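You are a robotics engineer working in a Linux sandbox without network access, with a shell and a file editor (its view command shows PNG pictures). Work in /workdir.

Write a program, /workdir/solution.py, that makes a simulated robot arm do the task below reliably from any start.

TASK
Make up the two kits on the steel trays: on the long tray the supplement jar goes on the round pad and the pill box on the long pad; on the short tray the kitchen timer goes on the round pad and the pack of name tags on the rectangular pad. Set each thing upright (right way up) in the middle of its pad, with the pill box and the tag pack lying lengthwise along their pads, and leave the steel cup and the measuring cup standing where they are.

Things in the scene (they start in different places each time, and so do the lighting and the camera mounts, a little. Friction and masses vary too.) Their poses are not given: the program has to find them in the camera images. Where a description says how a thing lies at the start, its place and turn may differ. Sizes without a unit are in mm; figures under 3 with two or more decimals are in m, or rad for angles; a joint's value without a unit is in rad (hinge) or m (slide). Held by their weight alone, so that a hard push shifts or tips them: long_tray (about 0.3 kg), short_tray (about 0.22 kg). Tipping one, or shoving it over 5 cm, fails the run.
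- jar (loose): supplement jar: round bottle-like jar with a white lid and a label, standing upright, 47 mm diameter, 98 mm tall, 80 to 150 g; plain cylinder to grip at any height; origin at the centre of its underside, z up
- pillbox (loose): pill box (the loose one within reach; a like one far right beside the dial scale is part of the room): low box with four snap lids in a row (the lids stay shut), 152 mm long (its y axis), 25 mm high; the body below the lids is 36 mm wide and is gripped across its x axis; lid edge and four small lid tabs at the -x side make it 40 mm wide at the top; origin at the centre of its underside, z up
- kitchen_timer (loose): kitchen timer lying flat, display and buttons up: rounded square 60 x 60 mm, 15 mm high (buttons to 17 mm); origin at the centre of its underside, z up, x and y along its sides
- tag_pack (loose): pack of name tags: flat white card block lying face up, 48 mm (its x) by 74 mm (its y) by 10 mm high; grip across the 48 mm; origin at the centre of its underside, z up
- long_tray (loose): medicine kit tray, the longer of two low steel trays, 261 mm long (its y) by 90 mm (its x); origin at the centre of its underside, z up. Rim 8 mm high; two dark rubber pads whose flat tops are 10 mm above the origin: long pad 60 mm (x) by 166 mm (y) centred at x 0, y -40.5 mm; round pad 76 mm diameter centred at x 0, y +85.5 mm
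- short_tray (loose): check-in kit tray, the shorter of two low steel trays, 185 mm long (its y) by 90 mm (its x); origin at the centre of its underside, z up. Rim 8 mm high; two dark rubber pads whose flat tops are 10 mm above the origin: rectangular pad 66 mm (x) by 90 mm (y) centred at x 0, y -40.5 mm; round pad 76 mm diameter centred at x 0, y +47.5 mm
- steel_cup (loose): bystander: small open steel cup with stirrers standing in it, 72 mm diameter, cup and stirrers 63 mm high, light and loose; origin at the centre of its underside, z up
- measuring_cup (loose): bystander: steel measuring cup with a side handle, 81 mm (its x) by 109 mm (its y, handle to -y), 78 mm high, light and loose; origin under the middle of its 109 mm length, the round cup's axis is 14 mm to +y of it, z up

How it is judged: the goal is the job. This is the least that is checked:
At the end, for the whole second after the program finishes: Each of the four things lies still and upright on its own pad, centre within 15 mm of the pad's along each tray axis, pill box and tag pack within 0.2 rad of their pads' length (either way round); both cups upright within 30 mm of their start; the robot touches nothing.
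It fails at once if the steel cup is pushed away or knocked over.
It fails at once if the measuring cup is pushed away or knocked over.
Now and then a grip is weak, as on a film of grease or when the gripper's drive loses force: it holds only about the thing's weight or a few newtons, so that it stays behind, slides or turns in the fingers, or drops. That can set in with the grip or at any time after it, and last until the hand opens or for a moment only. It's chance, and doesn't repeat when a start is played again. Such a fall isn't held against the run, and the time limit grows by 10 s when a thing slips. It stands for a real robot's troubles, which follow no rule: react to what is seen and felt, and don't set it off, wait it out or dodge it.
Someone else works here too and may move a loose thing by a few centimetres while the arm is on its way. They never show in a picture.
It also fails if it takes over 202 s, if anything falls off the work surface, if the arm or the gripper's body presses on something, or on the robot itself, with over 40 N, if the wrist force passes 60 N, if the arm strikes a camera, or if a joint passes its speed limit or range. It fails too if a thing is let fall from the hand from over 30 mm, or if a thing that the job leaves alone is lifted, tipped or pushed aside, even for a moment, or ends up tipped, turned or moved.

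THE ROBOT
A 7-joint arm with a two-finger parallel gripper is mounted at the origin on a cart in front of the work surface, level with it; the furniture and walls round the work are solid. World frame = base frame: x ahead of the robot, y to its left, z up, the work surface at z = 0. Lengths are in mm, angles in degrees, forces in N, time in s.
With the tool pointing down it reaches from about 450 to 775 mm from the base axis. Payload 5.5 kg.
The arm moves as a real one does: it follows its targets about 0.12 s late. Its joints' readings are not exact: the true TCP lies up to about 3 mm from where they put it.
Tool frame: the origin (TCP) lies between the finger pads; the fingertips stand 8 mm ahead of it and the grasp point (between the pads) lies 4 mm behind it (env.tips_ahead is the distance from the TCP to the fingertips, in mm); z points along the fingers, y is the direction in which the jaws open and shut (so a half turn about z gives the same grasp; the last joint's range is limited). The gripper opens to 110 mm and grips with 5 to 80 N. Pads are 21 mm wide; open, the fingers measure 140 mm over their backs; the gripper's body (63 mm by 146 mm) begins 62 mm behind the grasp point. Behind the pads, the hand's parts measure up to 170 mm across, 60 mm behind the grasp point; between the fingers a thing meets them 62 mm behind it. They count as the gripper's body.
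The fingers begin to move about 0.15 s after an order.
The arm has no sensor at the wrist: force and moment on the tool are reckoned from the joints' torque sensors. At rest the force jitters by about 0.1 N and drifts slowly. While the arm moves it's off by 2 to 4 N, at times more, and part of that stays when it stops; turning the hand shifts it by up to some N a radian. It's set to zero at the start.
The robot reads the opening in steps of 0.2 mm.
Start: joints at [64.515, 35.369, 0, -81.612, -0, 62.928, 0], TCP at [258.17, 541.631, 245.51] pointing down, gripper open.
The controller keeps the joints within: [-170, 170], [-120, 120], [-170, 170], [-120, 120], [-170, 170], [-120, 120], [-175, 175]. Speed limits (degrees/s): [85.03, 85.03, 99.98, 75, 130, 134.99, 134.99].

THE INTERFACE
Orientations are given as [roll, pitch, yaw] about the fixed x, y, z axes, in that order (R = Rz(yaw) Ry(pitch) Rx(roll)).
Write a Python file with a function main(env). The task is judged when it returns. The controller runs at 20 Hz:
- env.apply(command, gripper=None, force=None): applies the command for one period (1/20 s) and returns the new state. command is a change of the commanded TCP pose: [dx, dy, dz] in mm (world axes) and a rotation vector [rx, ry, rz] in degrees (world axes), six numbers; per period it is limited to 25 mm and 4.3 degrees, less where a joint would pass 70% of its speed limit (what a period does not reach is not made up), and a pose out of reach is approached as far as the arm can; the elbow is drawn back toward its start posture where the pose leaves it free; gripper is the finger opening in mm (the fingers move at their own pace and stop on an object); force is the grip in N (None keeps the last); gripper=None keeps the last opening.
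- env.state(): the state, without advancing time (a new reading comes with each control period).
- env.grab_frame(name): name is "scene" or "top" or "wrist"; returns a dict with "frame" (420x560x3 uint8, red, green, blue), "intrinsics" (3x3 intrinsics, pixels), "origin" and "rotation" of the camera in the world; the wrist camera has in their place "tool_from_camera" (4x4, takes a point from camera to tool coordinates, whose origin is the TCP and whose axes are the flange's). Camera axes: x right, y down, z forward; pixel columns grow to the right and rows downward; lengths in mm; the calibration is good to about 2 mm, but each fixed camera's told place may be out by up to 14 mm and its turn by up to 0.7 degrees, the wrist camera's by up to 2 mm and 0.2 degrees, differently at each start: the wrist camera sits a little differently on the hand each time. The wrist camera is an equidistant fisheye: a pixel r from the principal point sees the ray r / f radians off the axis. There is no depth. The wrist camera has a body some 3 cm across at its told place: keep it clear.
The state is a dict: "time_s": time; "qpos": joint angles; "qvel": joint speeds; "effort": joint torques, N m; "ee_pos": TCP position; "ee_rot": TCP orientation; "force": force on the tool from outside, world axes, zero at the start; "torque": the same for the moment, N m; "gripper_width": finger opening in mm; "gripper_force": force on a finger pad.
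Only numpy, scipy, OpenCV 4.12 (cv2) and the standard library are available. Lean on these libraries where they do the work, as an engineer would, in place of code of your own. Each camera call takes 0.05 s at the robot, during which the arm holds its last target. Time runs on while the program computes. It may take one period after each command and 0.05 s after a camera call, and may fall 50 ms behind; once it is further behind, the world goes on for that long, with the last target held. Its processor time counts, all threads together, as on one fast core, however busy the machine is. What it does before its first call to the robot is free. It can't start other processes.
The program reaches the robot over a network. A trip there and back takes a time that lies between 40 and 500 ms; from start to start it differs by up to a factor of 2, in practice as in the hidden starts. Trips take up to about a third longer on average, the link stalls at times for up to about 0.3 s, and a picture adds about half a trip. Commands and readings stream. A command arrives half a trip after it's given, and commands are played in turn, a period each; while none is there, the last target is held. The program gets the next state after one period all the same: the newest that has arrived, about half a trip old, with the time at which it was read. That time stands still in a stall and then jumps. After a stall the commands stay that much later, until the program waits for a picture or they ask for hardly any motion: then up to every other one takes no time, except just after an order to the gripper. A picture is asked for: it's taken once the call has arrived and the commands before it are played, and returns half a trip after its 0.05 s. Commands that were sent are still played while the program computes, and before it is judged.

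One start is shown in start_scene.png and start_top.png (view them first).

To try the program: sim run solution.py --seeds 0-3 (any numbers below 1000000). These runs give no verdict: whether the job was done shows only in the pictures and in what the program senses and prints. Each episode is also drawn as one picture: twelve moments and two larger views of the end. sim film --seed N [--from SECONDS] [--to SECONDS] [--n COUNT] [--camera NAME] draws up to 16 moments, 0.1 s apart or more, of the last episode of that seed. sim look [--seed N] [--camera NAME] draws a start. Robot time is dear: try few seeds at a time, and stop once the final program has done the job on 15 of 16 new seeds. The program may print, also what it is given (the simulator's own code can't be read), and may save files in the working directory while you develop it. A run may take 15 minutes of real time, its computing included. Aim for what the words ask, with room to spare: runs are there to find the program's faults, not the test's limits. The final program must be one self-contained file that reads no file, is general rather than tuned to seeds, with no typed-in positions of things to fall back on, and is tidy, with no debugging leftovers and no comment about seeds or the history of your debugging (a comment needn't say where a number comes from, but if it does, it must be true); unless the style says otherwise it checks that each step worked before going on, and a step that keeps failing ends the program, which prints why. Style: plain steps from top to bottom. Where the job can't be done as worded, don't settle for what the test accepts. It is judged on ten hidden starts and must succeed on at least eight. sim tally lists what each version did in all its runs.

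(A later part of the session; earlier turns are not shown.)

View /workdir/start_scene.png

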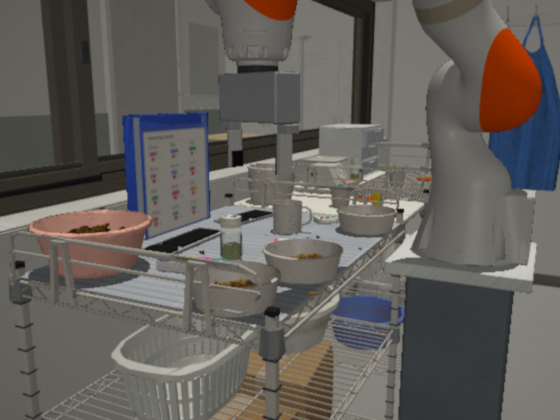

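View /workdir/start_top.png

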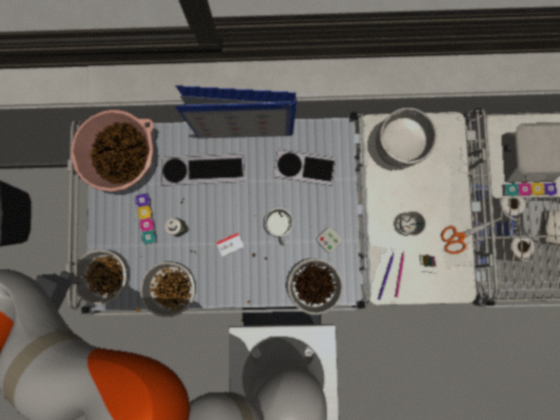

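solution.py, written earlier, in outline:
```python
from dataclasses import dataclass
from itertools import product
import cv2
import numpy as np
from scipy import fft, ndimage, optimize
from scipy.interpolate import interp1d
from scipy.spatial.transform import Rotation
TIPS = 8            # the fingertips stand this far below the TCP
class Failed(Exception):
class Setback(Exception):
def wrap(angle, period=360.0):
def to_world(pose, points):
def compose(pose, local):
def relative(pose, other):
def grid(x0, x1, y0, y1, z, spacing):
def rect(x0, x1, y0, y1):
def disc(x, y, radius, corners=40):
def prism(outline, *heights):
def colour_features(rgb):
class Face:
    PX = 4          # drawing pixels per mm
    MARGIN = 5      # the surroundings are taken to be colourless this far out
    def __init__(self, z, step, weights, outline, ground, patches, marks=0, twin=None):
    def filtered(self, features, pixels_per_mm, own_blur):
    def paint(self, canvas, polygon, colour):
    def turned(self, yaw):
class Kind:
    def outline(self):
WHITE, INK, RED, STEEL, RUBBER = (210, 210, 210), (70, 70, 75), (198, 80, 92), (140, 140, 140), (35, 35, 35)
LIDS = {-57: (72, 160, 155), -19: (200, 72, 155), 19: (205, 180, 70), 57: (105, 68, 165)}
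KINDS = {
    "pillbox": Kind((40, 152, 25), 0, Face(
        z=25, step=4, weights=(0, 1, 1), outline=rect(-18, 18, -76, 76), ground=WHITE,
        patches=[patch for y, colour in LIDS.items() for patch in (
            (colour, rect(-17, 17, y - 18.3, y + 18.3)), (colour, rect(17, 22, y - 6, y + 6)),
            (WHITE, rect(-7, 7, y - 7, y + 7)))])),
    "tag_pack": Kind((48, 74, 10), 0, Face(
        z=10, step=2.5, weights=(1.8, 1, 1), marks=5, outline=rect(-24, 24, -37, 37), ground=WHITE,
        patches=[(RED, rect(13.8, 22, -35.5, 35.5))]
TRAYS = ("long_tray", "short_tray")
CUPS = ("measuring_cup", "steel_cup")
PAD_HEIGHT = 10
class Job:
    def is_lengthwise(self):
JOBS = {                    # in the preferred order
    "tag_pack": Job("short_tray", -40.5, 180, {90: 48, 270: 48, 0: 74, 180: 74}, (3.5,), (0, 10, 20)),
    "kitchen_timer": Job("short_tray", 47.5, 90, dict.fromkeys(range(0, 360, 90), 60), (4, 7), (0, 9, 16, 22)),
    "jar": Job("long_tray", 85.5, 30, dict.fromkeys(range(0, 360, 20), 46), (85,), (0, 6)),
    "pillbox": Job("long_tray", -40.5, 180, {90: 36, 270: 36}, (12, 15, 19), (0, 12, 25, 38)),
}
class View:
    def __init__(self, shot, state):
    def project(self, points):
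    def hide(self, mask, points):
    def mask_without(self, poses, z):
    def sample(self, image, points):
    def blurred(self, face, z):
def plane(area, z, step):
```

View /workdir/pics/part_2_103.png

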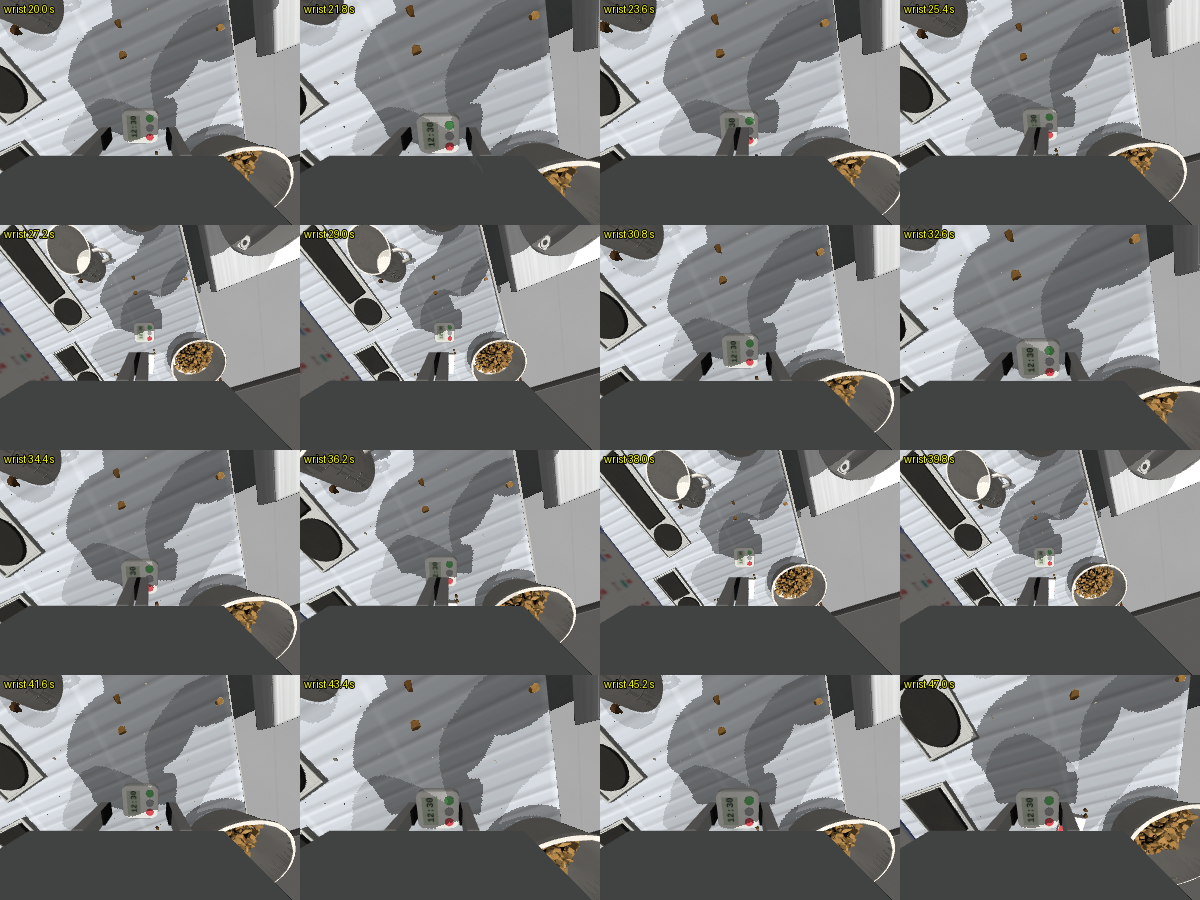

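```bash
cd /workdir && sim run solution.py --seeds 104-107; sim run solution.py --seeds 108-111
```

```text
seed 104: ran (107.17 s, 7.27 s of it while the program computed)
  peaks (forces smoothed over 0.04 s; joint_speed as a share of its limit): {'wrist_N': 12.44, 'joint_speed': 0.5}
  printed:
    36 s: tag_pack placed
    58 s: kitchen_timer placed
    78 s: jar placed
    100 s: pillbox placed
    jar: -0.9, +0.1 mm from mid-pad
    pillbox: +0.2, -0.0 mm, +0.5 deg from mid-pad
    tag_pack: -0.1, -0.1 mm, +0.5 deg from mid-pad
    kitchen_timer: -1.6, -1.0 mm from mid-pad
    Both kits are made up.
seed 105: ran (114.72 s, 8.25 s of it while the program computed)
  peaks (forces smoothed over 0.04 s; joint_speed as a share of its limit): {'wrist_N': 4.11, 'joint_speed': 0.5}; upsets: ['pillbox was moved 29 mm at 85.5 s']
  printed:
    37 s: kitchen_timer placed
    61 s: tag_pack placed
    82 s: jar placed
    107 s: pillbox placed
    jar: +1.8, -0.4 mm from mid-pad
    pillbox: +0.0, +0.8 mm, -0.0 deg from mid-pad
    tag_pack: +2.1, +0.5 mm, +1.1 deg from mid-pad
    kitchen_timer: +1.1, -0.0 mm from mid-pad
    Both kits are made up.
seed 106: ran (112.97 s, 7.75 s of it while the program computed)
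  peaks (forces smoothed over 0.04 s; joint_speed as a share of its limit): {'wrist_N': 4.01, 'joint_speed': 0.5}
  printed:
    39 s: kitchen_timer placed
    59 s: jar placed
    84 s: pillbox placed
    105 s: tag_pack placed
    tag_pack: -0.4, +1.2 mm, +0.5 deg from mid-pad
    kitchen_timer: +0.4, +1.1 mm from mid-pad
    jar: -6.4, -2.9 mm from mid-pad
    pillbox: -4.7, +0.1 mm, +0.2 deg from mid-pad
    Both kits are made up.
seed 107: ran (107.67 s, 7.77 s of it while the program computed)
  peaks (forces smoothed over 0.04 s; joint_speed as a share of its limit): {'wrist_N': 4.01, 'joint_speed': 0.52}
  printed:
    33 s: kitchen_timer placed
    42 s: jar: it slipped out of the fingers
    60 s: jar placed
    83 s: pillbox placed
    101 s: tag_pack placed
    tag_pack: +0.7, -0.3 mm, -0.2 deg from mid-pad
    kitchen_timer: -0.1, -0.3 mm from mid-pad
    jar: +1.1, -0.5 mm from mid-pad
    pillbox: -1.2, -0.2 mm, -0.0 deg from mid-pad
    Both kits are made up.
seed 104 drawn, picture: /workdir/pics/film_37_104.png
seed 105 drawn, picture: /workdir/pics/film_37_105.png
seed 106 drawn, picture: /workdir/pics/film_37_106.png
seed 107 drawn, picture: /workdir/pics/film_37_107.png
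4 run
seed 108: ran (122.99 s, 8.1 s of it while the program computed)
  peaks (forces smoothed over 0.04 s; joint_speed as a share of its limit): {'wrist_N': 12.58, 'joint_speed': 0.49}; upsets: ['pillbox was moved 27 mm at 17.4 s']
  printed:
    26 s: tag_pack: it slipped out of the fingers
    47 s: tag_pack placed
    70 s: jar placed
    94 s: pillbox placed
    115 s: kitchen_timer placed
    tag_pack: -0.3, +0.6 mm, -0.1 deg from mid-pad
    kitchen_timer: +0.7, +0.2 mm from mid-pad
    jar: +0.3, +1.8 mm from mid-pad
    pillbox: -1.1, +0.6 mm, +0.0 deg from mid-pad
    Both kits are made up.
seed 109: ran (111.97 s, 8.33 s of it while the program computed)
  peaks (forces smoothed over 0.04 s; joint_speed as a share of its limit): {'wrist_N': 4.1, 'joint_speed': 0.5}
  printed:
    36 s: tag_pack placed
    59 s: kitchen_timer placed
    79 s: jar placed
    104 s: pillbox placed
    jar: +0.6, -0.2 mm from mid-pad
    pillbox: +0.4, +0.3 mm, +0.1 deg from mid-pad
    tag_pack: +2.8, +0.8 mm, +1.3 deg from mid-pad
    kitchen_timer: +0.7, -0.2 mm from mid-pad
    Both kits are made up.
seed 110: ran (105.14 s, 8.4 s of it while the program computed)
  peaks (forces smoothed over 0.04 s; joint_speed as a share of its limit): {'wrist_N': 4.27, 'joint_speed': 0.52}
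  printed:
    34 s: tag_pack placed
    55 s: kitchen_timer placed
    75 s: jar placed
    98 s: pillbox placed
    jar: +0.3, -0.2 mm from mid-pad
    pillbox: +1.0, +1.4 mm, +0.5 deg from mid-pad
    tag_pack: +0.1, +1.0 mm, +0.1 deg from mid-pad
    kitchen_timer: -0.9, -1.5 mm from mid-pad
    Both kits are made up.
seed 111: ran (106.04 s, 7.46 s of it while the program computed)
  peaks (forces smoothed over 0.04 s; joint_speed as a share of its limit): {'wrist_N': 3.16, 'joint_speed': 0.49}
  printed:
    33 s: tag_pack placed
    57 s: kitchen_timer placed
    74 s: jar placed
    99 s: pillbox placed
    jar: -0.0, -0.5 mm from mid-pad
    pillbox: -0.5, +0.1 mm, +0.2 deg from mid-pad
    tag_pack: -0.2, +0.9 mm, +0.2 deg from mid-pad
    kitchen_timer: +0.7, +0.3 mm from mid-pad
    Both kits are made up.
seed 108 drawn, picture: /workdir/pics/film_41_108.png
seed 109 drawn, picture: /workdir/pics/film_41_109.png
seed 110 drawn, picture: /workdir/pics/film_41_110.png
seed 111 drawn, picture: /workdir/pics/film_41_111.png
4 run
```

View /workdir/pics/film_37_104.png

View /workdir/pics/film_41_108.png

```bash
cd /workdir && sim run solution.py --seeds 112-115; cat wrap.py
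```

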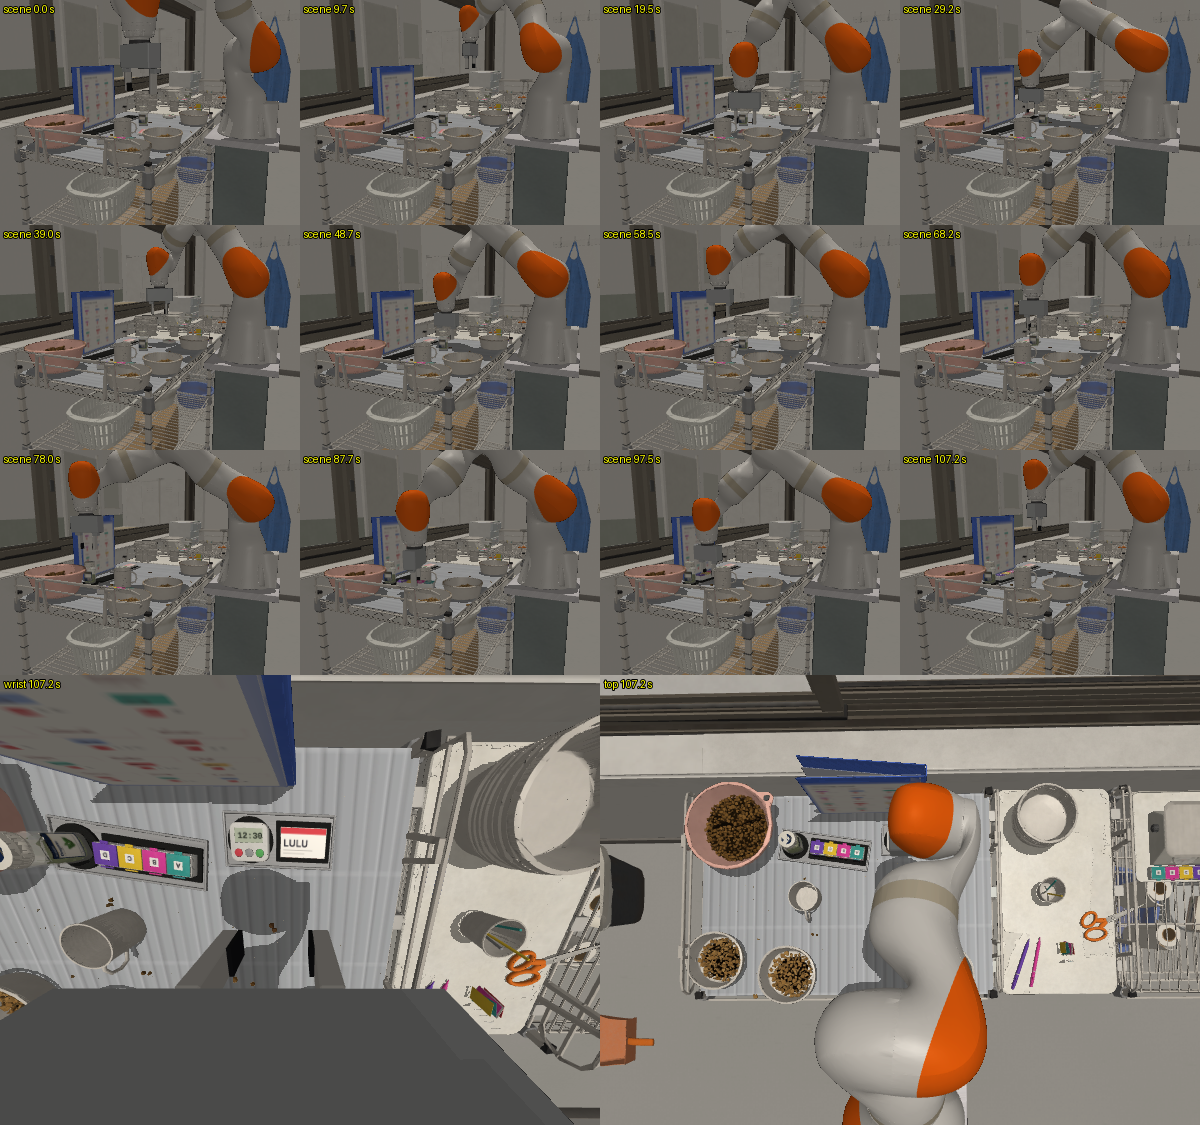

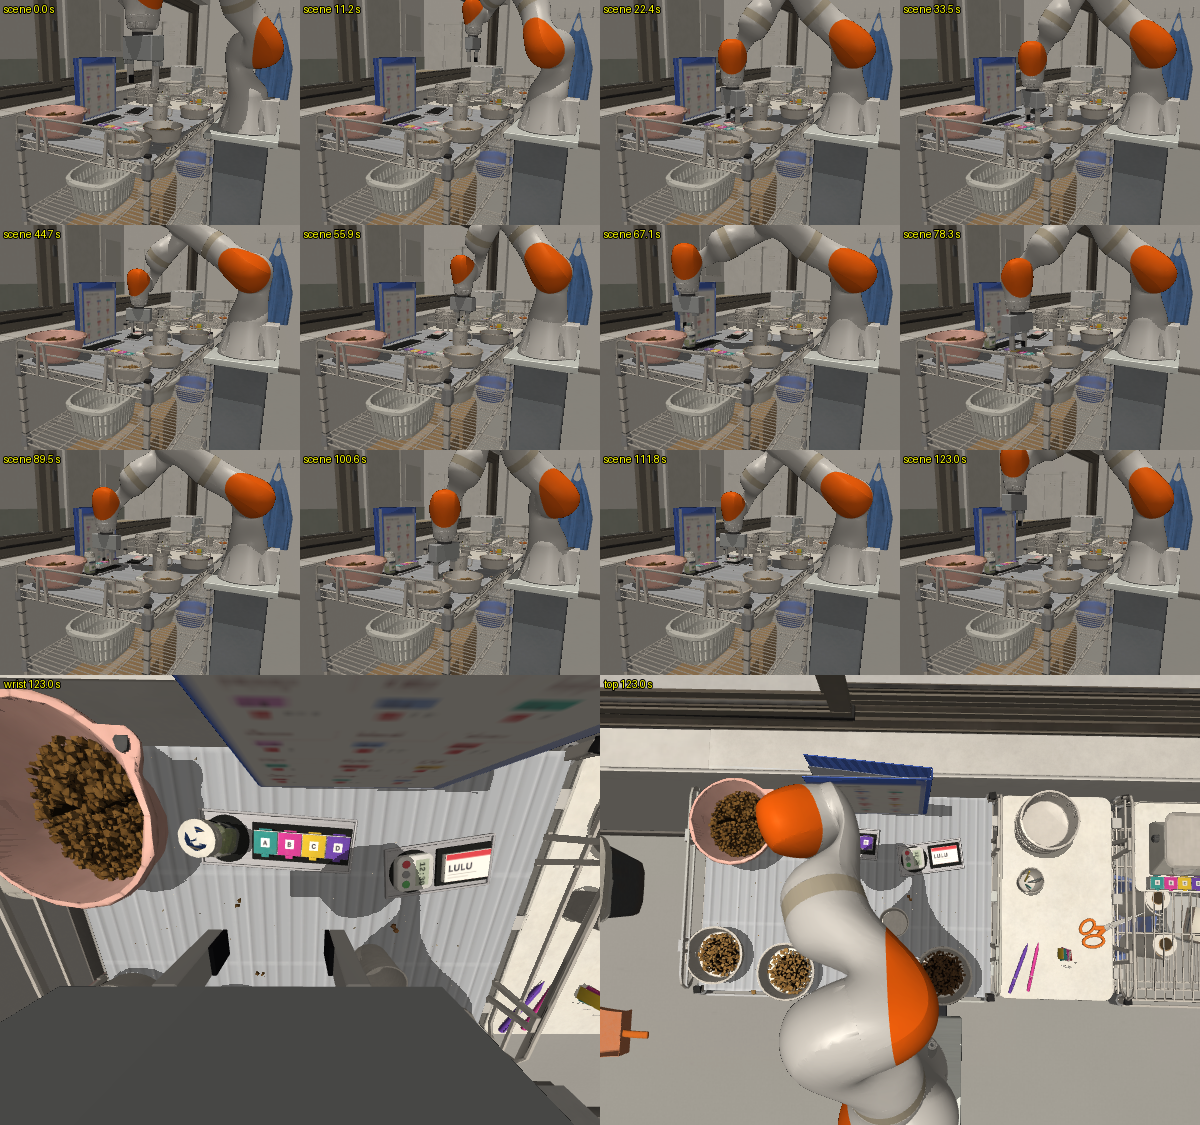

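```text
seed 112: ran (105.56 s, 7.95 s of it while the program computed)
  peaks (forces smoothed over 0.04 s; joint_speed as a share of its limit): {'wrist_N': 4.07, 'joint_speed': 0.5}
  printed:
    33 s: tag_pack placed
    56 s: kitchen_timer placed
    74 s: jar placed
    98 s: pillbox placed
    jar: +1.0, +0.4 mm from mid-pad
    pillbox: +0.1, +0.5 mm, -0.0 deg from mid-pad
    tag_pack: +0.9, +1.4 mm, +0.5 deg from mid-pad
    kitchen_timer: +0.1, +0.3 mm from mid-pad
    Both kits are made up.
seed 113: ran (127.19 s, 8.78 s of it while the program computed)
  peaks (forces smoothed over 0.04 s; joint_speed as a share of its limit): {'wrist_N': 4.19, 'joint_speed': 0.47}
  printed:
    35 s: tag_pack placed
    52 s: kitchen_timer: it shifted in the fingers
    75 s: kitchen_timer placed
    94 s: jar placed
    119 s: pillbox placed
    jar: +0.5, +0.1 mm from mid-pad
    pillbox: +1.3, +0.3 mm, +0.3 deg from mid-pad
    tag_pack: +2.6, +1.0 mm, +0.6 deg from mid-pad
    kitchen_timer: +0.7, +1.3 mm from mid-pad
    Both kits are made up.
seed 114: ran (104.02 s, 8.15 s of it while the program computed)
  peaks (forces smoothed over 0.04 s; joint_speed as a share of its limit): {'wrist_N': 4.12, 'joint_speed': 0.5}
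  printed:
    34 s: tag_pack placed
    56 s: kitchen_timer placed
    75 s: jar placed
    96 s: pillbox placed
    jar: -0.7, +0.5 mm from mid-pad
    pillbox: +0.5, +0.2 mm, +0.2 deg from mid-pad
    tag_pack: +1.1, +0.3 mm, +0.6 deg from mid-pad
    kitchen_timer: -0.2, -0.5 mm from mid-pad
    Both kits are made up.
seed 115: stopped at 29.64 s: the arm or the gripper's body pressed on something with over 40 N (arm wrist1 on file_back_c0) (29.64 s, 5.78 s of it while the program computed)
  peaks (forces smoothed over 0.04 s; joint_speed as a share of its limit): {'wrist_N': 3.31, 'joint_speed': 0.52}
seed 112 drawn, picture: /workdir/pics/film_45_112.png
seed 113 drawn, picture: /workdir/pics/film_45_113.png
seed 114 drawn, picture: /workdir/pics/film_45_114.png
seed 115 drawn, picture: /workdir/pics/film_45_115.png
4 run

import pickle as _pk, time as _tm
np.set_printoptions(precision=1,suppress=True)
_L=[];_F=[];_S=[];_E={}
def _log(*a): _L.append(f"{_E['e'].state()['time_s']:6.1f} "+' '.join(str(x) for x in a))
def _wrap(n,show):
    f=globals()[n]
    def g(*a,**k):
        r=f(*a,**k); _log(n,show(a,r)); return r
    globals()[n]=g
_wrap('plan_placing',lambda a,r:f'{r[0]} room {r[1]:.0f} {r[2]}'); _wrap('line_up',lambda a,r:f'{r.name} {r.pose} held {r.held} open {r.opening} room {r.room:.0f}')
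_wrap('plan_route',lambda a,r:f'{a[1]} climb {round(r[:,2].max()-max(a[0][2],a[1][2]))}')
_fe=survey
def survey(arm,scene,n):
    _fe(arm,scene,n)
    if len(n)>1: del _L[:]
    _log(scene.poses)
_wrap('find_face',lambda a,r:([n for n,k in KINDS.items() if k.face is a[2]],r.pose,round(float(r.score),2),round(float(r.shown),2),'v',len(_F)-1))
_lw=look_while_holding
def look_while_holding(arm,scene,g):
    view=_lw(arm,scene,g); e=scene.poses[g.name]; s=fit(view,view.free,KINDS[g.name].face,e); _log('INHAND',g.name,relative(e,s.pose),round(float(s.score),2),round(float(s.shown),2),round(arm.state['gripper_width'],1),round(arm.state['gripper_force']),'v',len(_F)-1); return view
_rf=Scene.confirm
def _r(self,view,n):
    b=self.poses[n].copy()
    s=fit(view,self.mask(view,n),KINDS[n].face,b) if n in TRAYS else Sighting(b)
    r=_rf(self,view,n)
    if n in TRAYS or not r or np.abs(b-self.poses[n])[:3].max()>4: _log('CONFIRM',n,r,relative(b,self.poses[n]),round(float(s.score),2),round(float(s.shown),2),'v',len(_F)-1)
    return r
Scene.confirm=_r
class _Env:
    def __init__(s,e): s.e=e
    def state(s): return s.e.state()
    def apply(s,*a,**k):
        r=s.e.apply(*a,**k); _S.append(r); return r
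    def grab_frame(s,n):
        f=s.e.grab_frame(n); _F.append(dict(f,state=s.e.state(),name=n)); return f
_main=main
def main(env):
    _E['e']=env
    try: _main(_Env(env))
    finally:
        n='data/run_%d'%int(_tm.time()*10); print(n)
        _pk.dump((_F,_S),open(n+'.pkl','wb')); open(n+'.txt','w').write('\n'.join(_L)+'\n')
```

View /workdir/pics/film_45_115.png

```bash
cd /workdir && sim film --seed 115 --from 26.6 --to 29.6 --n 4 --camera top; sim film --seed 115 --from 26.6 --to 29.6 --n 4 --camera scene; cat mc.py; ls; ls data | head -30
```

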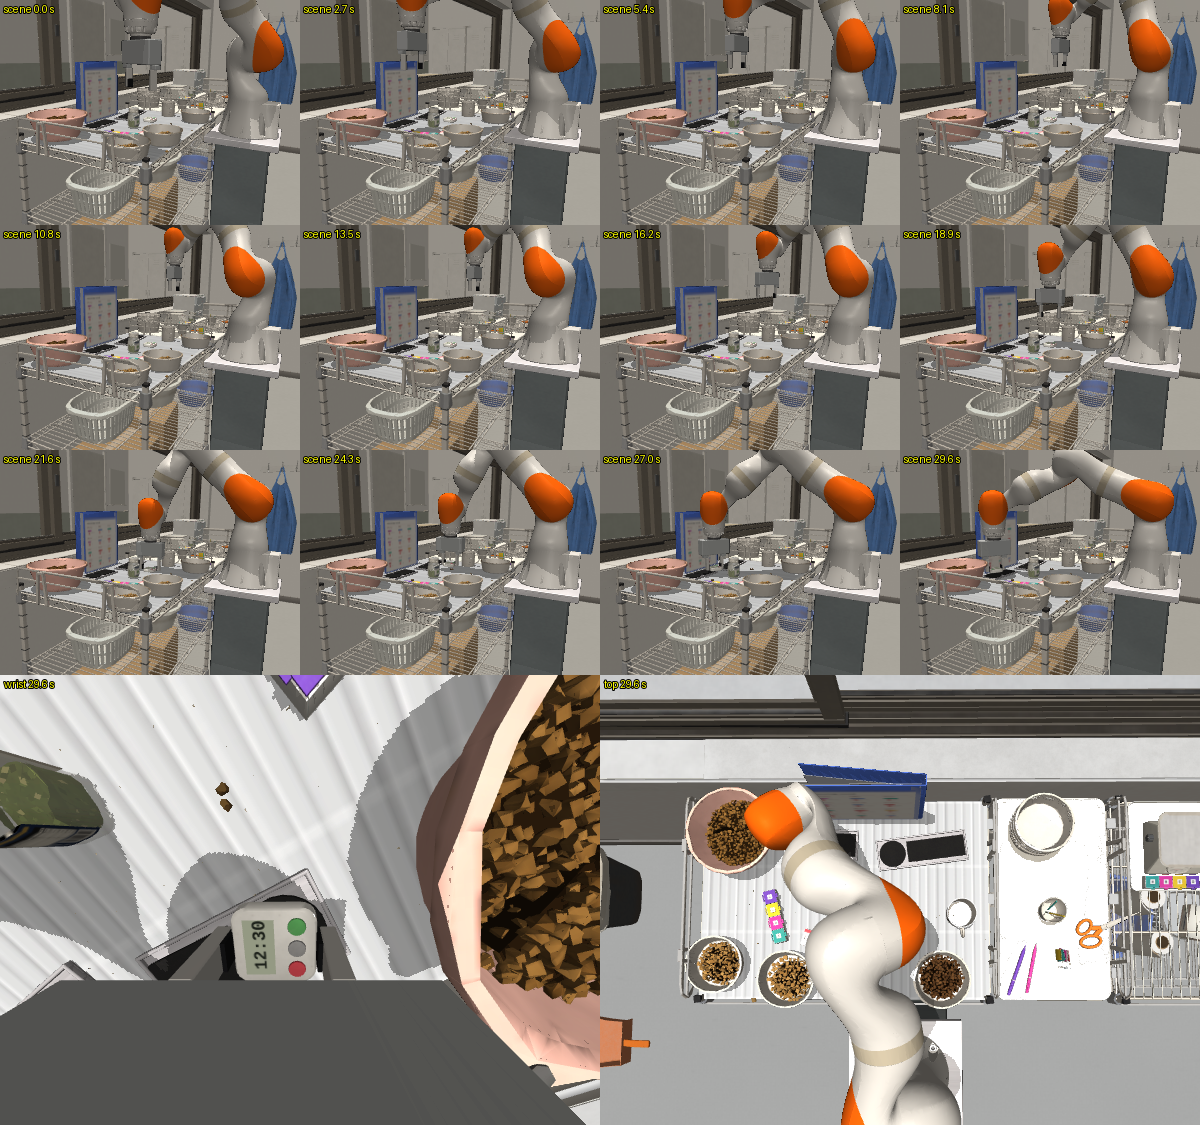

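```text
picture: /workdir/pics/part_3_115.png
picture: /workdir/pics/part_4_115.png
from solution import *
import solution,pickle,time,sys
from multiprocessing import Pool
np.set_printoptions(precision=0,suppress=True)
L=pickle.load(open('data/layouts.pk','rb'))
if len(sys.argv)>1:
    J=dict(JOBS); order=[[n for n in J if n[0]==c][0] for c in sys.argv[1]]
else: order=list(JOBS)
def one(s):
    sc=Scene(); sc.poses={k:v.copy() for k,v in L[s].items()}; todo=list(order); o=f'{s:3d}'; st=[]
    while todo:
        n=choose_next(sc,todo); todo.remove(n); t=time.process_time()
        g=plan_grasp(sc,n); held=relative(g.pose,sc.poses[n]); p,room,off=plan_placing(sc,g)
        sh,ob=g.shape(g.width),sc.obstacles(n,*TRAYS)
        a=g.pose.copy(); a[2]=g.carrying_height(); w=plan_way_out(a,sh,ob)
        try: r=plan_route(w,np.r_[p[:2],a[2],p[3]],sh,ob)
        except Failed: o+=' NOROUTE '+n; continue
        c=r[:,2]-a[2]; d=np.r_[0,np.linalg.norm(np.diff(r[:,:2],axis=0),axis=1)]
        o+=f" |{n[0]} g{g.room:3.0f}{'!' if g.room<4 else ' '}o{held[0]:3.0f},{-held[2]-8:2.0f},{g.width} p{room:3.0f}{'!' if room<3 else ' '}s{np.hypot(*off):.0f} w{np.linalg.norm(w-a):2.0f} c{c.max():3.0f} m{clearance(r,sh,ob).min():2.0f}"
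        st.append((list(JOBS).index(n),d[c>25].sum(),d[c>5].sum(),d.sum(),time.process_time()-t))
        sc.poses[n]=compose(p,held)
    return o,st
res=Pool(4).map(one,list(L))
if len(sys.argv)<2: print('\n'.join(r[0] for r in res))
A=np.array([x for r in res for x in r[1]]); np.set_printoptions(precision=2)
print(order,[A[A[:,0]==k,1:].mean(0) for k in range(4)],A[:,4].max())
data
dbg.py
dbg_drop.py
inj.py
lay.py
m0.png
m1.png
mc.py
p1.py
p2.py
pics
probe.py
probe_17992133131.pkl
show.py
solution.py
st.py
start_scene.png
start_top.png
t1.py
t2.py
t3.py
t4.py
t5.py
t6.py
t7.py
tl.py
wrap.py
close.pkl
layouts.pk
run_17992146761.pkl
run_17992146761.txt
run_17992148243.pkl
run_17992148243.txt
run_17992148253.pkl
run_17992148253.txt
run_17992148276.pkl
run_17992148276.txt
run_17992148359.pkl
run_17992148359.txt
run_17992153902.pkl
run_17992153902.txt
run_17992153907.pkl
run_17992153907.txt
run_17992153936.pkl
run_17992153936.txt
run_17992154001.pkl
run_17992154001.txt
run_17992155533.pkl
run_17992155533.txt
run_17992155616.pkl
run_17992155616.txt
run_17992155627.pkl
run_17992155627.txt
run_17992157467.pkl
run_17992157467.txt
run_17992157702.pkl
run_17992157702.txt
```

View /workdir/pics/part_3_115.png

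View /workdir/pics/part_4_115.png

```bash
cd /workdir && cat lay.py; cat probe.py; ls *.pkl data | wc -l; ls -la data | grep -v run_ ; sim --help
```

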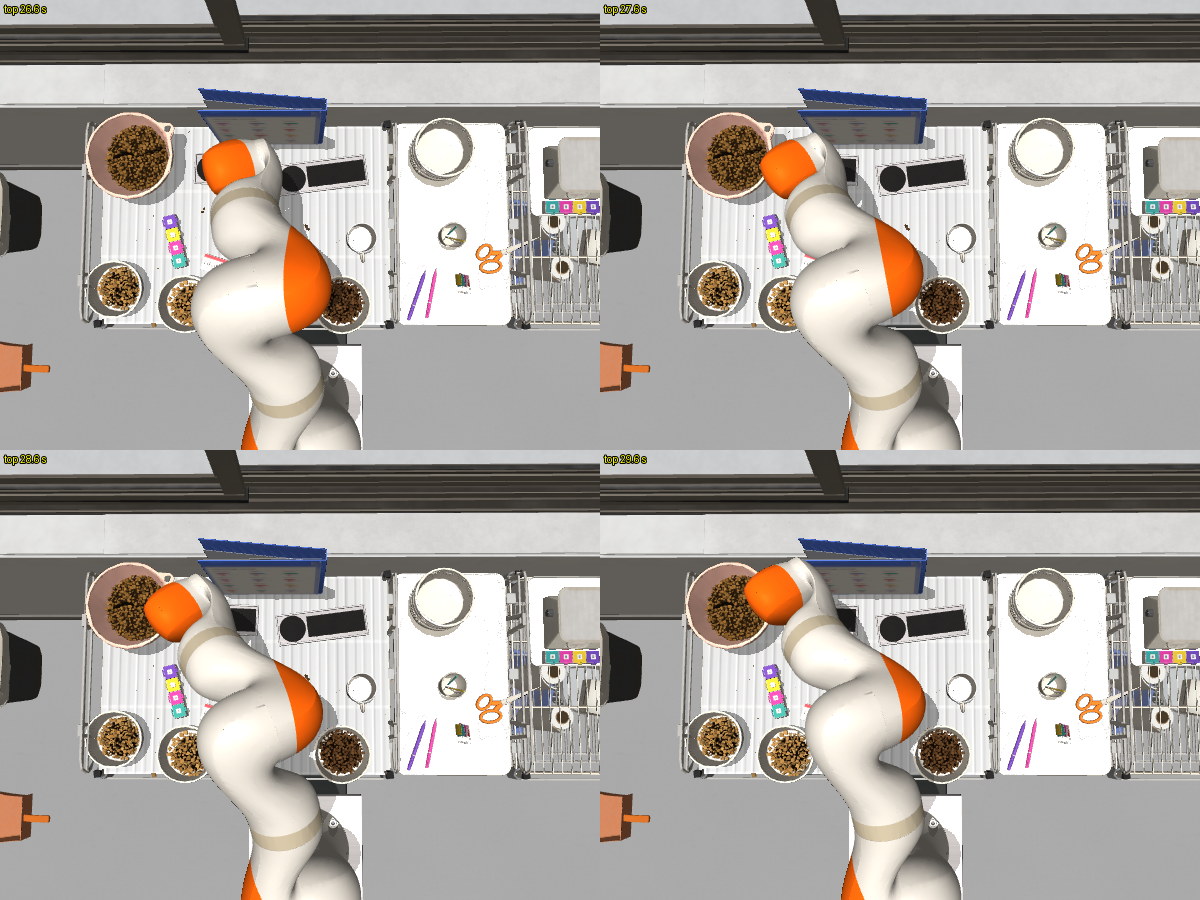

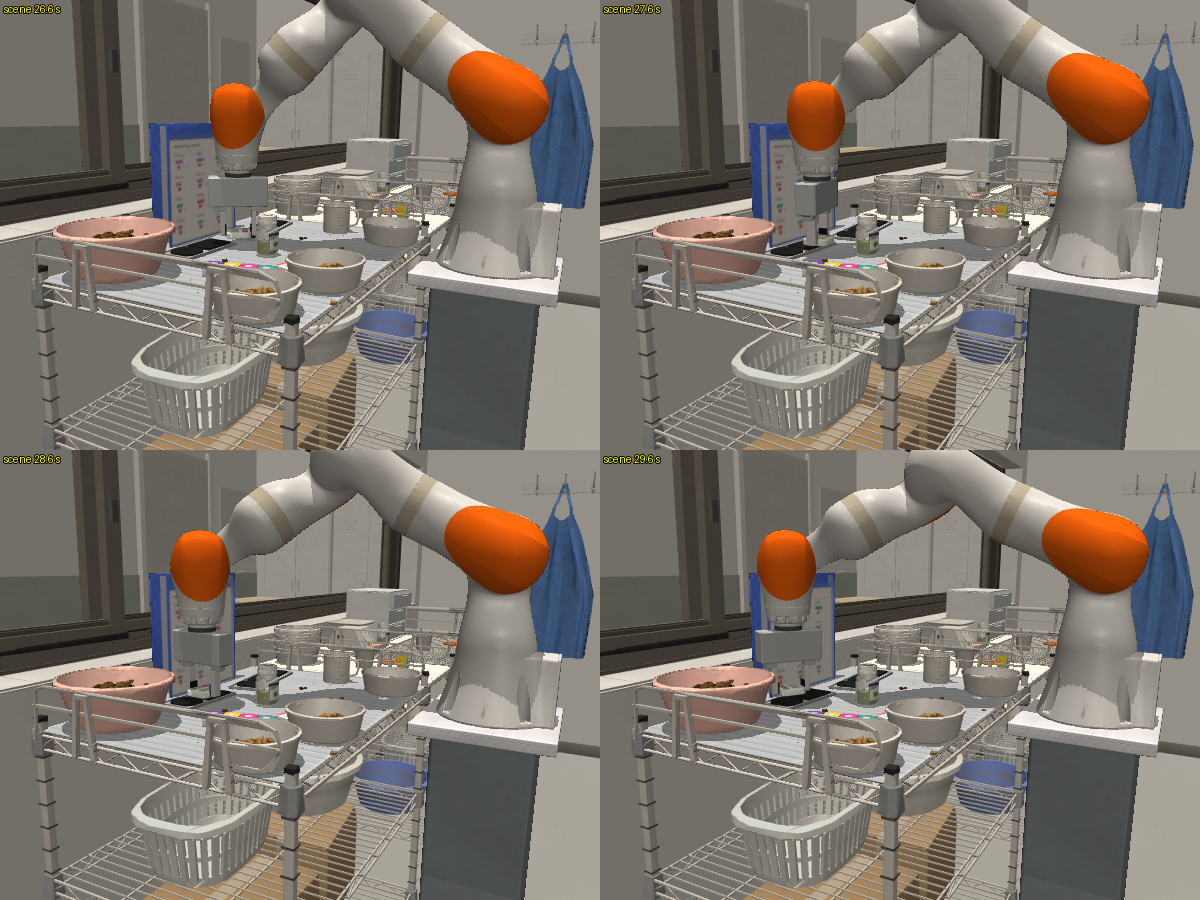

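```text
from solution import *
import tl,pickle,glob
out,log=pickle.load(open(glob.glob('data/survey*')[0],'rb'))
v0=tl.V(out[0]); ref=cv2.cvtColor(v0.img,cv2.COLOR_RGB2GRAY)
def n(g):
    g=np.log(g.astype(np.float32)+10); return cv2.GaussianBlur(g,(0,0),1.)-cv2.GaussianBlur(g,(0,0),4)
A=n(ref)
pts=[v0.proj([x,y,0]).round().astype(int) for x,y in [(650,500),(250,-108),(246,342),(288,548),(380,-530),(280,-340),(740,-245),(210,-245),(740,-600),(720,-30)]]
class TV(View):
    def __init__(s,img):
        s.features=colour_features(img); s.intrinsics=v0.K; s.axes=v0.R; s.origin=v0.o+(18,0,0); s.free=np.ones(img.shape[:2],np.uint8)
    def project(s,P):
        r=(P-s.origin)@s.axes; return r[...,:2]/r[...,2:]*s.intrinsics[0,0]+s.intrinsics[:2,2]
import solution
Sighting.is_good=lambda s:s.merit()>.3
L={};ims=[]
for s in range(4,71):
    im=cv2.imread(f'pics/look_{s+2}.png'); B=n(cv2.cvtColor(im,cv2.COLOR_BGR2GRAY)); q=[]
    for u,w in pts:
        r=cv2.matchTemplate(B[w-42:w+43,u-42:u+43],A[w-20:w+21,u-20:u+21],cv2.TM_CCOEFF_NORMED); l=cv2.minMaxLoc(r)[3]; q.append((u+l[0]-22,w+l[1]-22))
    H,inl=cv2.estimateAffine2D(np.float32(q),np.float32(pts),ransacReprojThreshold=1.5)
    im=cv2.warpAffine(im,H,(560,420)); v=TV(im[...,::-1]); sc=Scene()
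    ok=[sc.find([v],k,[a]) for k,a in [('long_tray',(530,680,-200,300)),('short_tray',(530,680,-200,300)),('pillbox',(400,560,-480,480)),('tag_pack',(360,540,-200,380)),('kitchen_timer',(360,540,-200,380)),('jar',(370,540,-200,380)),('measuring_cup',(360,540,-200,380)),('steel_cup',(380,560,-480,480))]]
    if all(ok): L[s]=sc.poses
    for k,p in sc.poses.items(): cv2.polylines(im,[np.int32(v.project(to_world(p,prism(KINDS[k].outline(),KINDS[k].size[2]))))],True,(0,0,255) if k=='jar' else (0,255,0))
    ims.append(cv2.putText(im[130:280,100:450].copy(),str(s),(0,145),0,.6,(0,255,255),2))
pickle.dump(L,open('data/layouts.pk','wb')); print(len(L))
cv2.imwrite('m0.png',np.vstack([np.hstack(ims[j:j+6]) for j in range(0,66,6)]))
import numpy as np, cv2, pickle, time
from scipy.spatial.transform import Rotation as Rot
def main(env):
    s=env.state(); P=s['ee_pos'].copy(); R=Rot.from_euler('xyz',s['ee_rot'],degrees=True)
    out=[]; log=[]
    def grab(n):
        f=env.grab_frame(n); f['name']=n; f['state']=env.state(); out.append(f)
    def go(p,yaw,g=None):
        nonlocal P,R
        R1=Rot.from_euler('xyz',[180,0,yaw],degrees=True); rv=(R1*R.inv()).as_rotvec(degrees=True); d=np.array(p)-P
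        n=int(max(np.linalg.norm(d)/190,np.linalg.norm(rv)/50,0.5)*20)
        u=np.diff((1-np.cos(np.linspace(0,np.pi,n+1)))/2)
        for k in u: log.append(env.apply(np.r_[d*k,rv*k],gripper=g))
        for k in range(8): log.append(env.apply(np.zeros(6)))
        P=np.array(p,float);R=R1
    for p,y in [((485,350,290),180),((485,150,290),180),((485,-70,290),180),((485,-320,290),180),((600,-130,130),90)]:
        go(p,y); grab('wrist')
    pickle.dump((out,log),open('data/s2_%d.pkl'%int(time.time()*10),'wb'))
54
total 545416
drwxr-xr-x 2 agent agent     4096 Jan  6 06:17 .
drwxr-xr-x 4 agent agent     4096 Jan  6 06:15 ..
-rw-r--r-- 1 agent agent  6485955 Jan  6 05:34 close.pkl
-rw-r--r-- 1 agent agent    27656 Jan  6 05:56 layouts.pk
-rw-r--r-- 1 agent agent  3625493 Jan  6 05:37 s2_17992138754.pkl
-rw-r--r-- 1 agent agent  3625493 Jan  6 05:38 s2_17992138867.pkl
-rw-r--r-- 1 agent agent  3625493 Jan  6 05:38 s2_17992138964.pkl
-rw-r--r-- 1 agent agent  3625493 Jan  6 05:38 s2_17992139081.pkl
-rw-r--r-- 1 agent agent  9373652 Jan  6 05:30 survey_17992134539.pkl
usage: sim [-h] {run,look,film,tally} ...

positional arguments:
  {run,look,film,tally}

options:
  -h, --help            show this help message and exit
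```

```bash
cd /workdir && cat > pr2.txt <<'E'

import pickle
def main(env):
    arm,scene=Arm(env),Scene(); out=[]
    survey(arm, scene, [*TRAYS, "pillbox", "jar", "tag_pack", "kitchen_timer", *CUPS])
    def shots():
        v=arm.look()
        for n in ('wrist','top','scene'): out.append(dict(env.grab_frame(n),name=n,state=env.state()))
        return v
    p=scene.pad('kitchen_timer')
    arm.travel(np.array([p[0]-50,p[1],150,270]),hand_shape(110),scene.obstacles()); scene.confirm(shots(),'short_tray')
    arm.travel(np.array([p[0]-20,p[1],330,180]),hand_shape(110),scene.obstacles()); shots()
    arm.travel(np.array([600,100,150,180]),hand_shape(110),scene.obstacles()); shots()
    arm.travel(np.array([600,-100,150,180]),hand_shape(110),scene.obstacles()); shots()
    pickle.dump((out,scene.poses),open('data/wristshape.pk','wb'))
E
cat solution.py pr2.txt > probe2.py; sim run probe2.py --seeds 115; python3 - <<'E'
from solution import *
import pickle
np.set_printoptions(precision=1,suppress=True)
out,poses=pickle.load(open('data/wristshape.pk','rb'))
sc=Scene(); sc.poses=poses; print(poses); g=plan_grasp(sc,'kitchen_timer'); print(g,sc.pad('kitchen_timer'),plan_placing(sc,g))
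for f in out:
    if f['name']!='wrist': print(f['name'],f['origin'],f['intrinsics'][0,0],f['state']['ee_pos'],f['state']['qpos'])
ims=[]
for f in out:
    if f['name']!='top': continue
    s=f['state']; W=s['ee_pos']+(0,0,275.5); b=np.arctan2(W[1],W[0]); r=np.array([np.cos(b),np.sin(b),0]); l=np.array([-np.sin(b),np.cos(b),0])
    a=np.arange(-200,140,.5)[::-1]; c=np.arange(-150,150,.5)[::-1]
    P=W+a[:,None,None]*r+c[None,:,None]*l
    q=(P-f['origin'])@f['rotation']; uv=q[...,:2]/q[...,2:]*f['intrinsics'][0,0]+f['intrinsics'][:2,2]
    im=cv2.remap(f['frame'][...,::-1].copy(),np.float32(uv),None,cv2.INTER_CUBIC)
    for k in range(0,600,100): cv2.line(im,(k,0),(k,680),(255,0,0) if k!=300 else (0,0,255))
    for k in range(80,680,100): cv2.line(im,(0,k),(600,k),(255,0,0) if k!=280 else (0,0,255))
    ims.append(im); v=f['origin']-W; print('view slope radial,left',v@r/v[2],v@l/v[2])
cv2.imwrite('m0.png',np.vstack([np.hstack(ims[:2]),np.hstack(ims[2:])]))
E
```

View /workdir/m0.png

```text
seed 115: ran (34.79 s, 4.62 s of it while the program computed)
  peaks (forces smoothed over 0.04 s; joint_speed as a share of its limit): {'wrist_N': 3.31, 'joint_speed': 0.48}
seed 115 drawn, picture: /workdir/pics/film_46_115.png
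1 run
{'long_tray': array([640.7, -49.5,   0. ,   6.8]), 'short_tray': array([654.5, 232.8,   0. , 357.2]), 'pillbox': array([448.1, 373.9,   0. , 283.7]), 'jar': array([488.4, 190. ,   0. , 296.6]), 'tag_pack': array([382.4, 260.4,   0. , 342. ]), 'kitchen_timer': array([484.2,  25.8,   0. ,   2.6]), 'measuring_cup': array([ 456.5, -151.6,    0. ,    0. ]), 'steel_cup': array([ 462.5, -407.5,    0. ,    0. ])}
Grasp(name='kitchen_timer', pose=array([484.2,  25.8,  12. ,  92.6]), held=array([  0.,   0., -12., -90.]), width=60, opening=84, room=np.float32(43.746994)) [656.8 280.2  10.  357.2] (array([653.8, 280.4,  23. ,  87.2]), np.float32(4.8182983), array([-3.,  0.]))
top [ 374.4   10.6 1363.4] 447.0671357638044 [610.1 277.  150. ] [ 18.8  50.9  10.1 -69.7  -9.   60.1 -60.3]
scene [-154.9 1292.2  337.9] 554.4661304912595 [610.1 277.  150. ] [ 18.8  50.9  10.1 -69.7  -9.   60.1 -60.3]
top [ 374.4   10.6 1363.4] 447.0671357638044 [640. 277. 330.] [ 26.6  45.8  -7.1 -51.3   5.1  83.2  21. ]
scene [-154.9 1292.2  337.9] 554.4661304912595 [640.1 277.  330. ] [ 26.6  45.8  -7.1 -51.3   5.1  83.2  21. ]
top [ 374.4   10.6 1363.4] 447.0671357638044 [600. 100. 150.] [ 11.9  43.4  -3.8 -83.5   3.2  53.2   7.2]
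scene [-154.9 1292.2  337.9] 554.4661304912595 [600. 100. 150.] [ 11.9  43.4  -3.8 -83.5   3.2  53.2   7.2]
top [ 374.4   10.6 1363.4] 447.0671357638044 [ 600. -100.  150.] [ -7.8  43.4  -2.5 -83.5   2.1  53.2 -10.9]
scene [-154.9 1292.2  337.9] 554.4661304912595 [ 600. -100.  150.] [ -7.8  43.4  -2.5 -83.5   2.1  53.2 -10.9]
Traceback (most recent call last):
  File "<stdin>", line 14, in <module>
ValueError: operands could not be broadcast together with shapes (680,2) (680,598)
```

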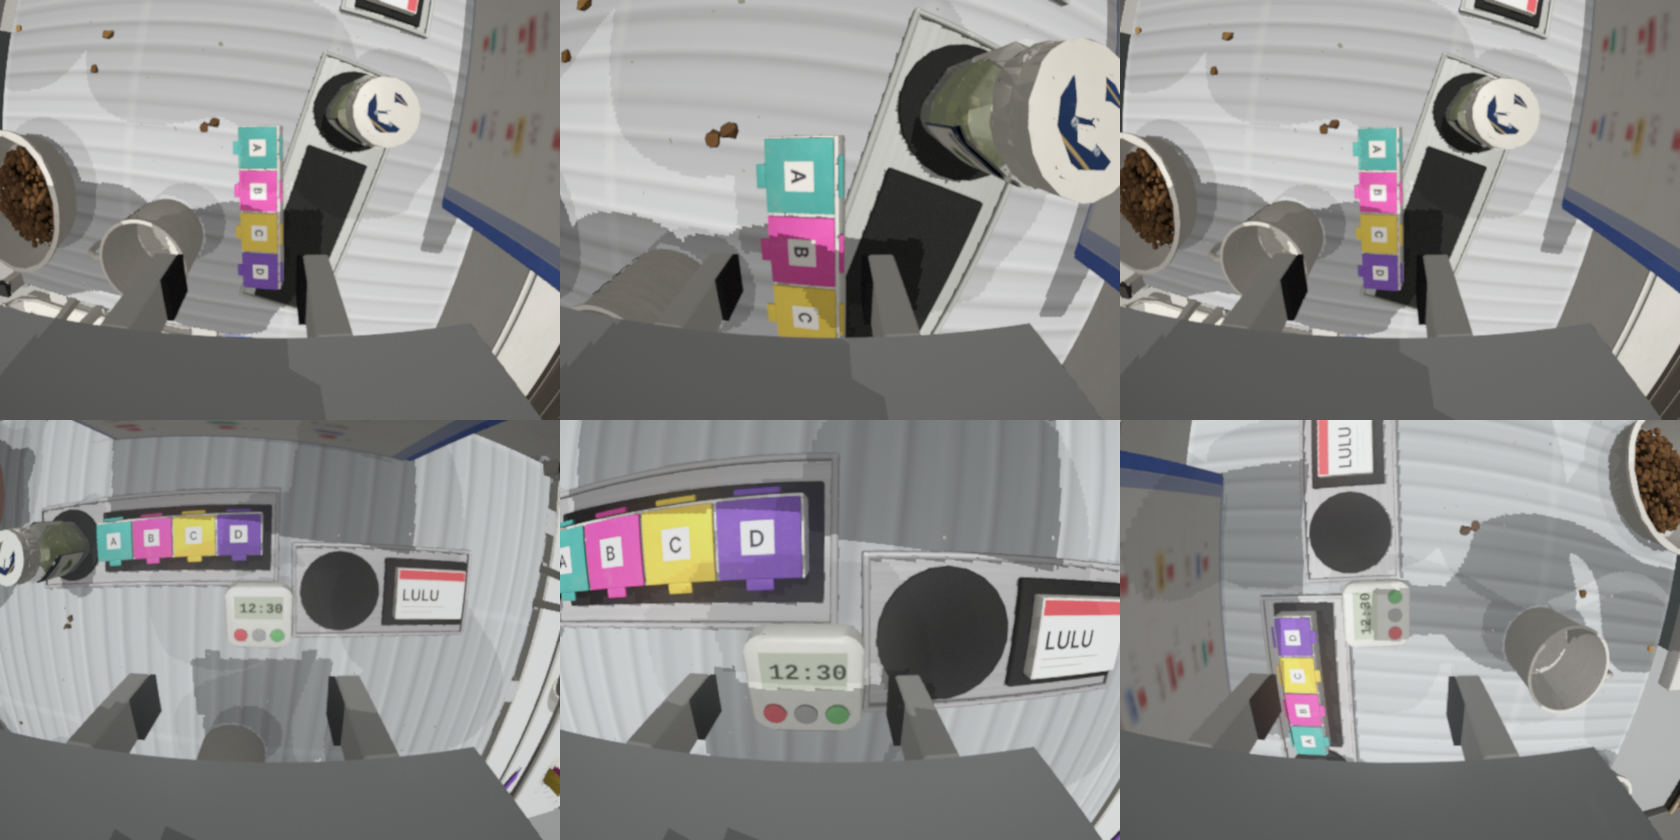

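```bash
cd /workdir && cat > ws.py <<'E'
from solution import *
import pickle
np.set_printoptions(precision=2,suppress=True)
out,poses=pickle.load(open('data/wristshape.pk','rb'))
ims=[]
for f in out:
    if f['name']!='top': continue
    s=f['state']; W=s['ee_pos']+(0,0,275.5); b=np.radians(s['ee_rot'][2]%360-180+s['qpos'][6]); r=np.array([np.cos(b),np.sin(b),0]); l=np.array([-np.sin(b),np.cos(b),0])
    aa=140-np.arange(680)*.5; cc=150-np.arange(600)*.5
    P=W+aa[:,None,None]*r+cc[None,:,None]*l
    q=(P-f['origin'])@f['rotation']; uv=q[...,:2]/q[...,2:]*f['intrinsics'][0,0]+f['intrinsics'][:2,2]
    im=cv2.remap(f['frame'][...,::-1].copy(),np.float32(uv),None,cv2.INTER_CUBIC)
    for k in range(0,600,100): cv2.line(im,(k,0),(k,680),(255,0,0) if k!=300 else (0,0,255))
    for k in range(80,680,100): cv2.line(im,(0,k),(600,k),(255,0,0) if k!=280 else (0,0,255))
    ims.append(im); v=f['origin']-W; print(np.degrees(b),'view slope radial,left',v@r/v[2],v@l/v[2])
cv2.imwrite('m0.png',np.vstack([np.hstack(ims[:2]),np.hstack(ims[2:])]))
E
python3 ws.py
```

View /workdir/m0.png

```text
Traceback (most recent call last):
  File "/workdir/ws.py", line 11, in <module>
    q=(P-f['origin'])@f['rotation']; uv=q[...,:2]/q[...,2:]*f['intrinsics'][0,0]+f['intrinsics'][:2,2]
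                                        ~~~~~~~~~^~~~~~~~~~
ValueError: operands could not be broadcast together with shapes (680,2) (680,598)
```

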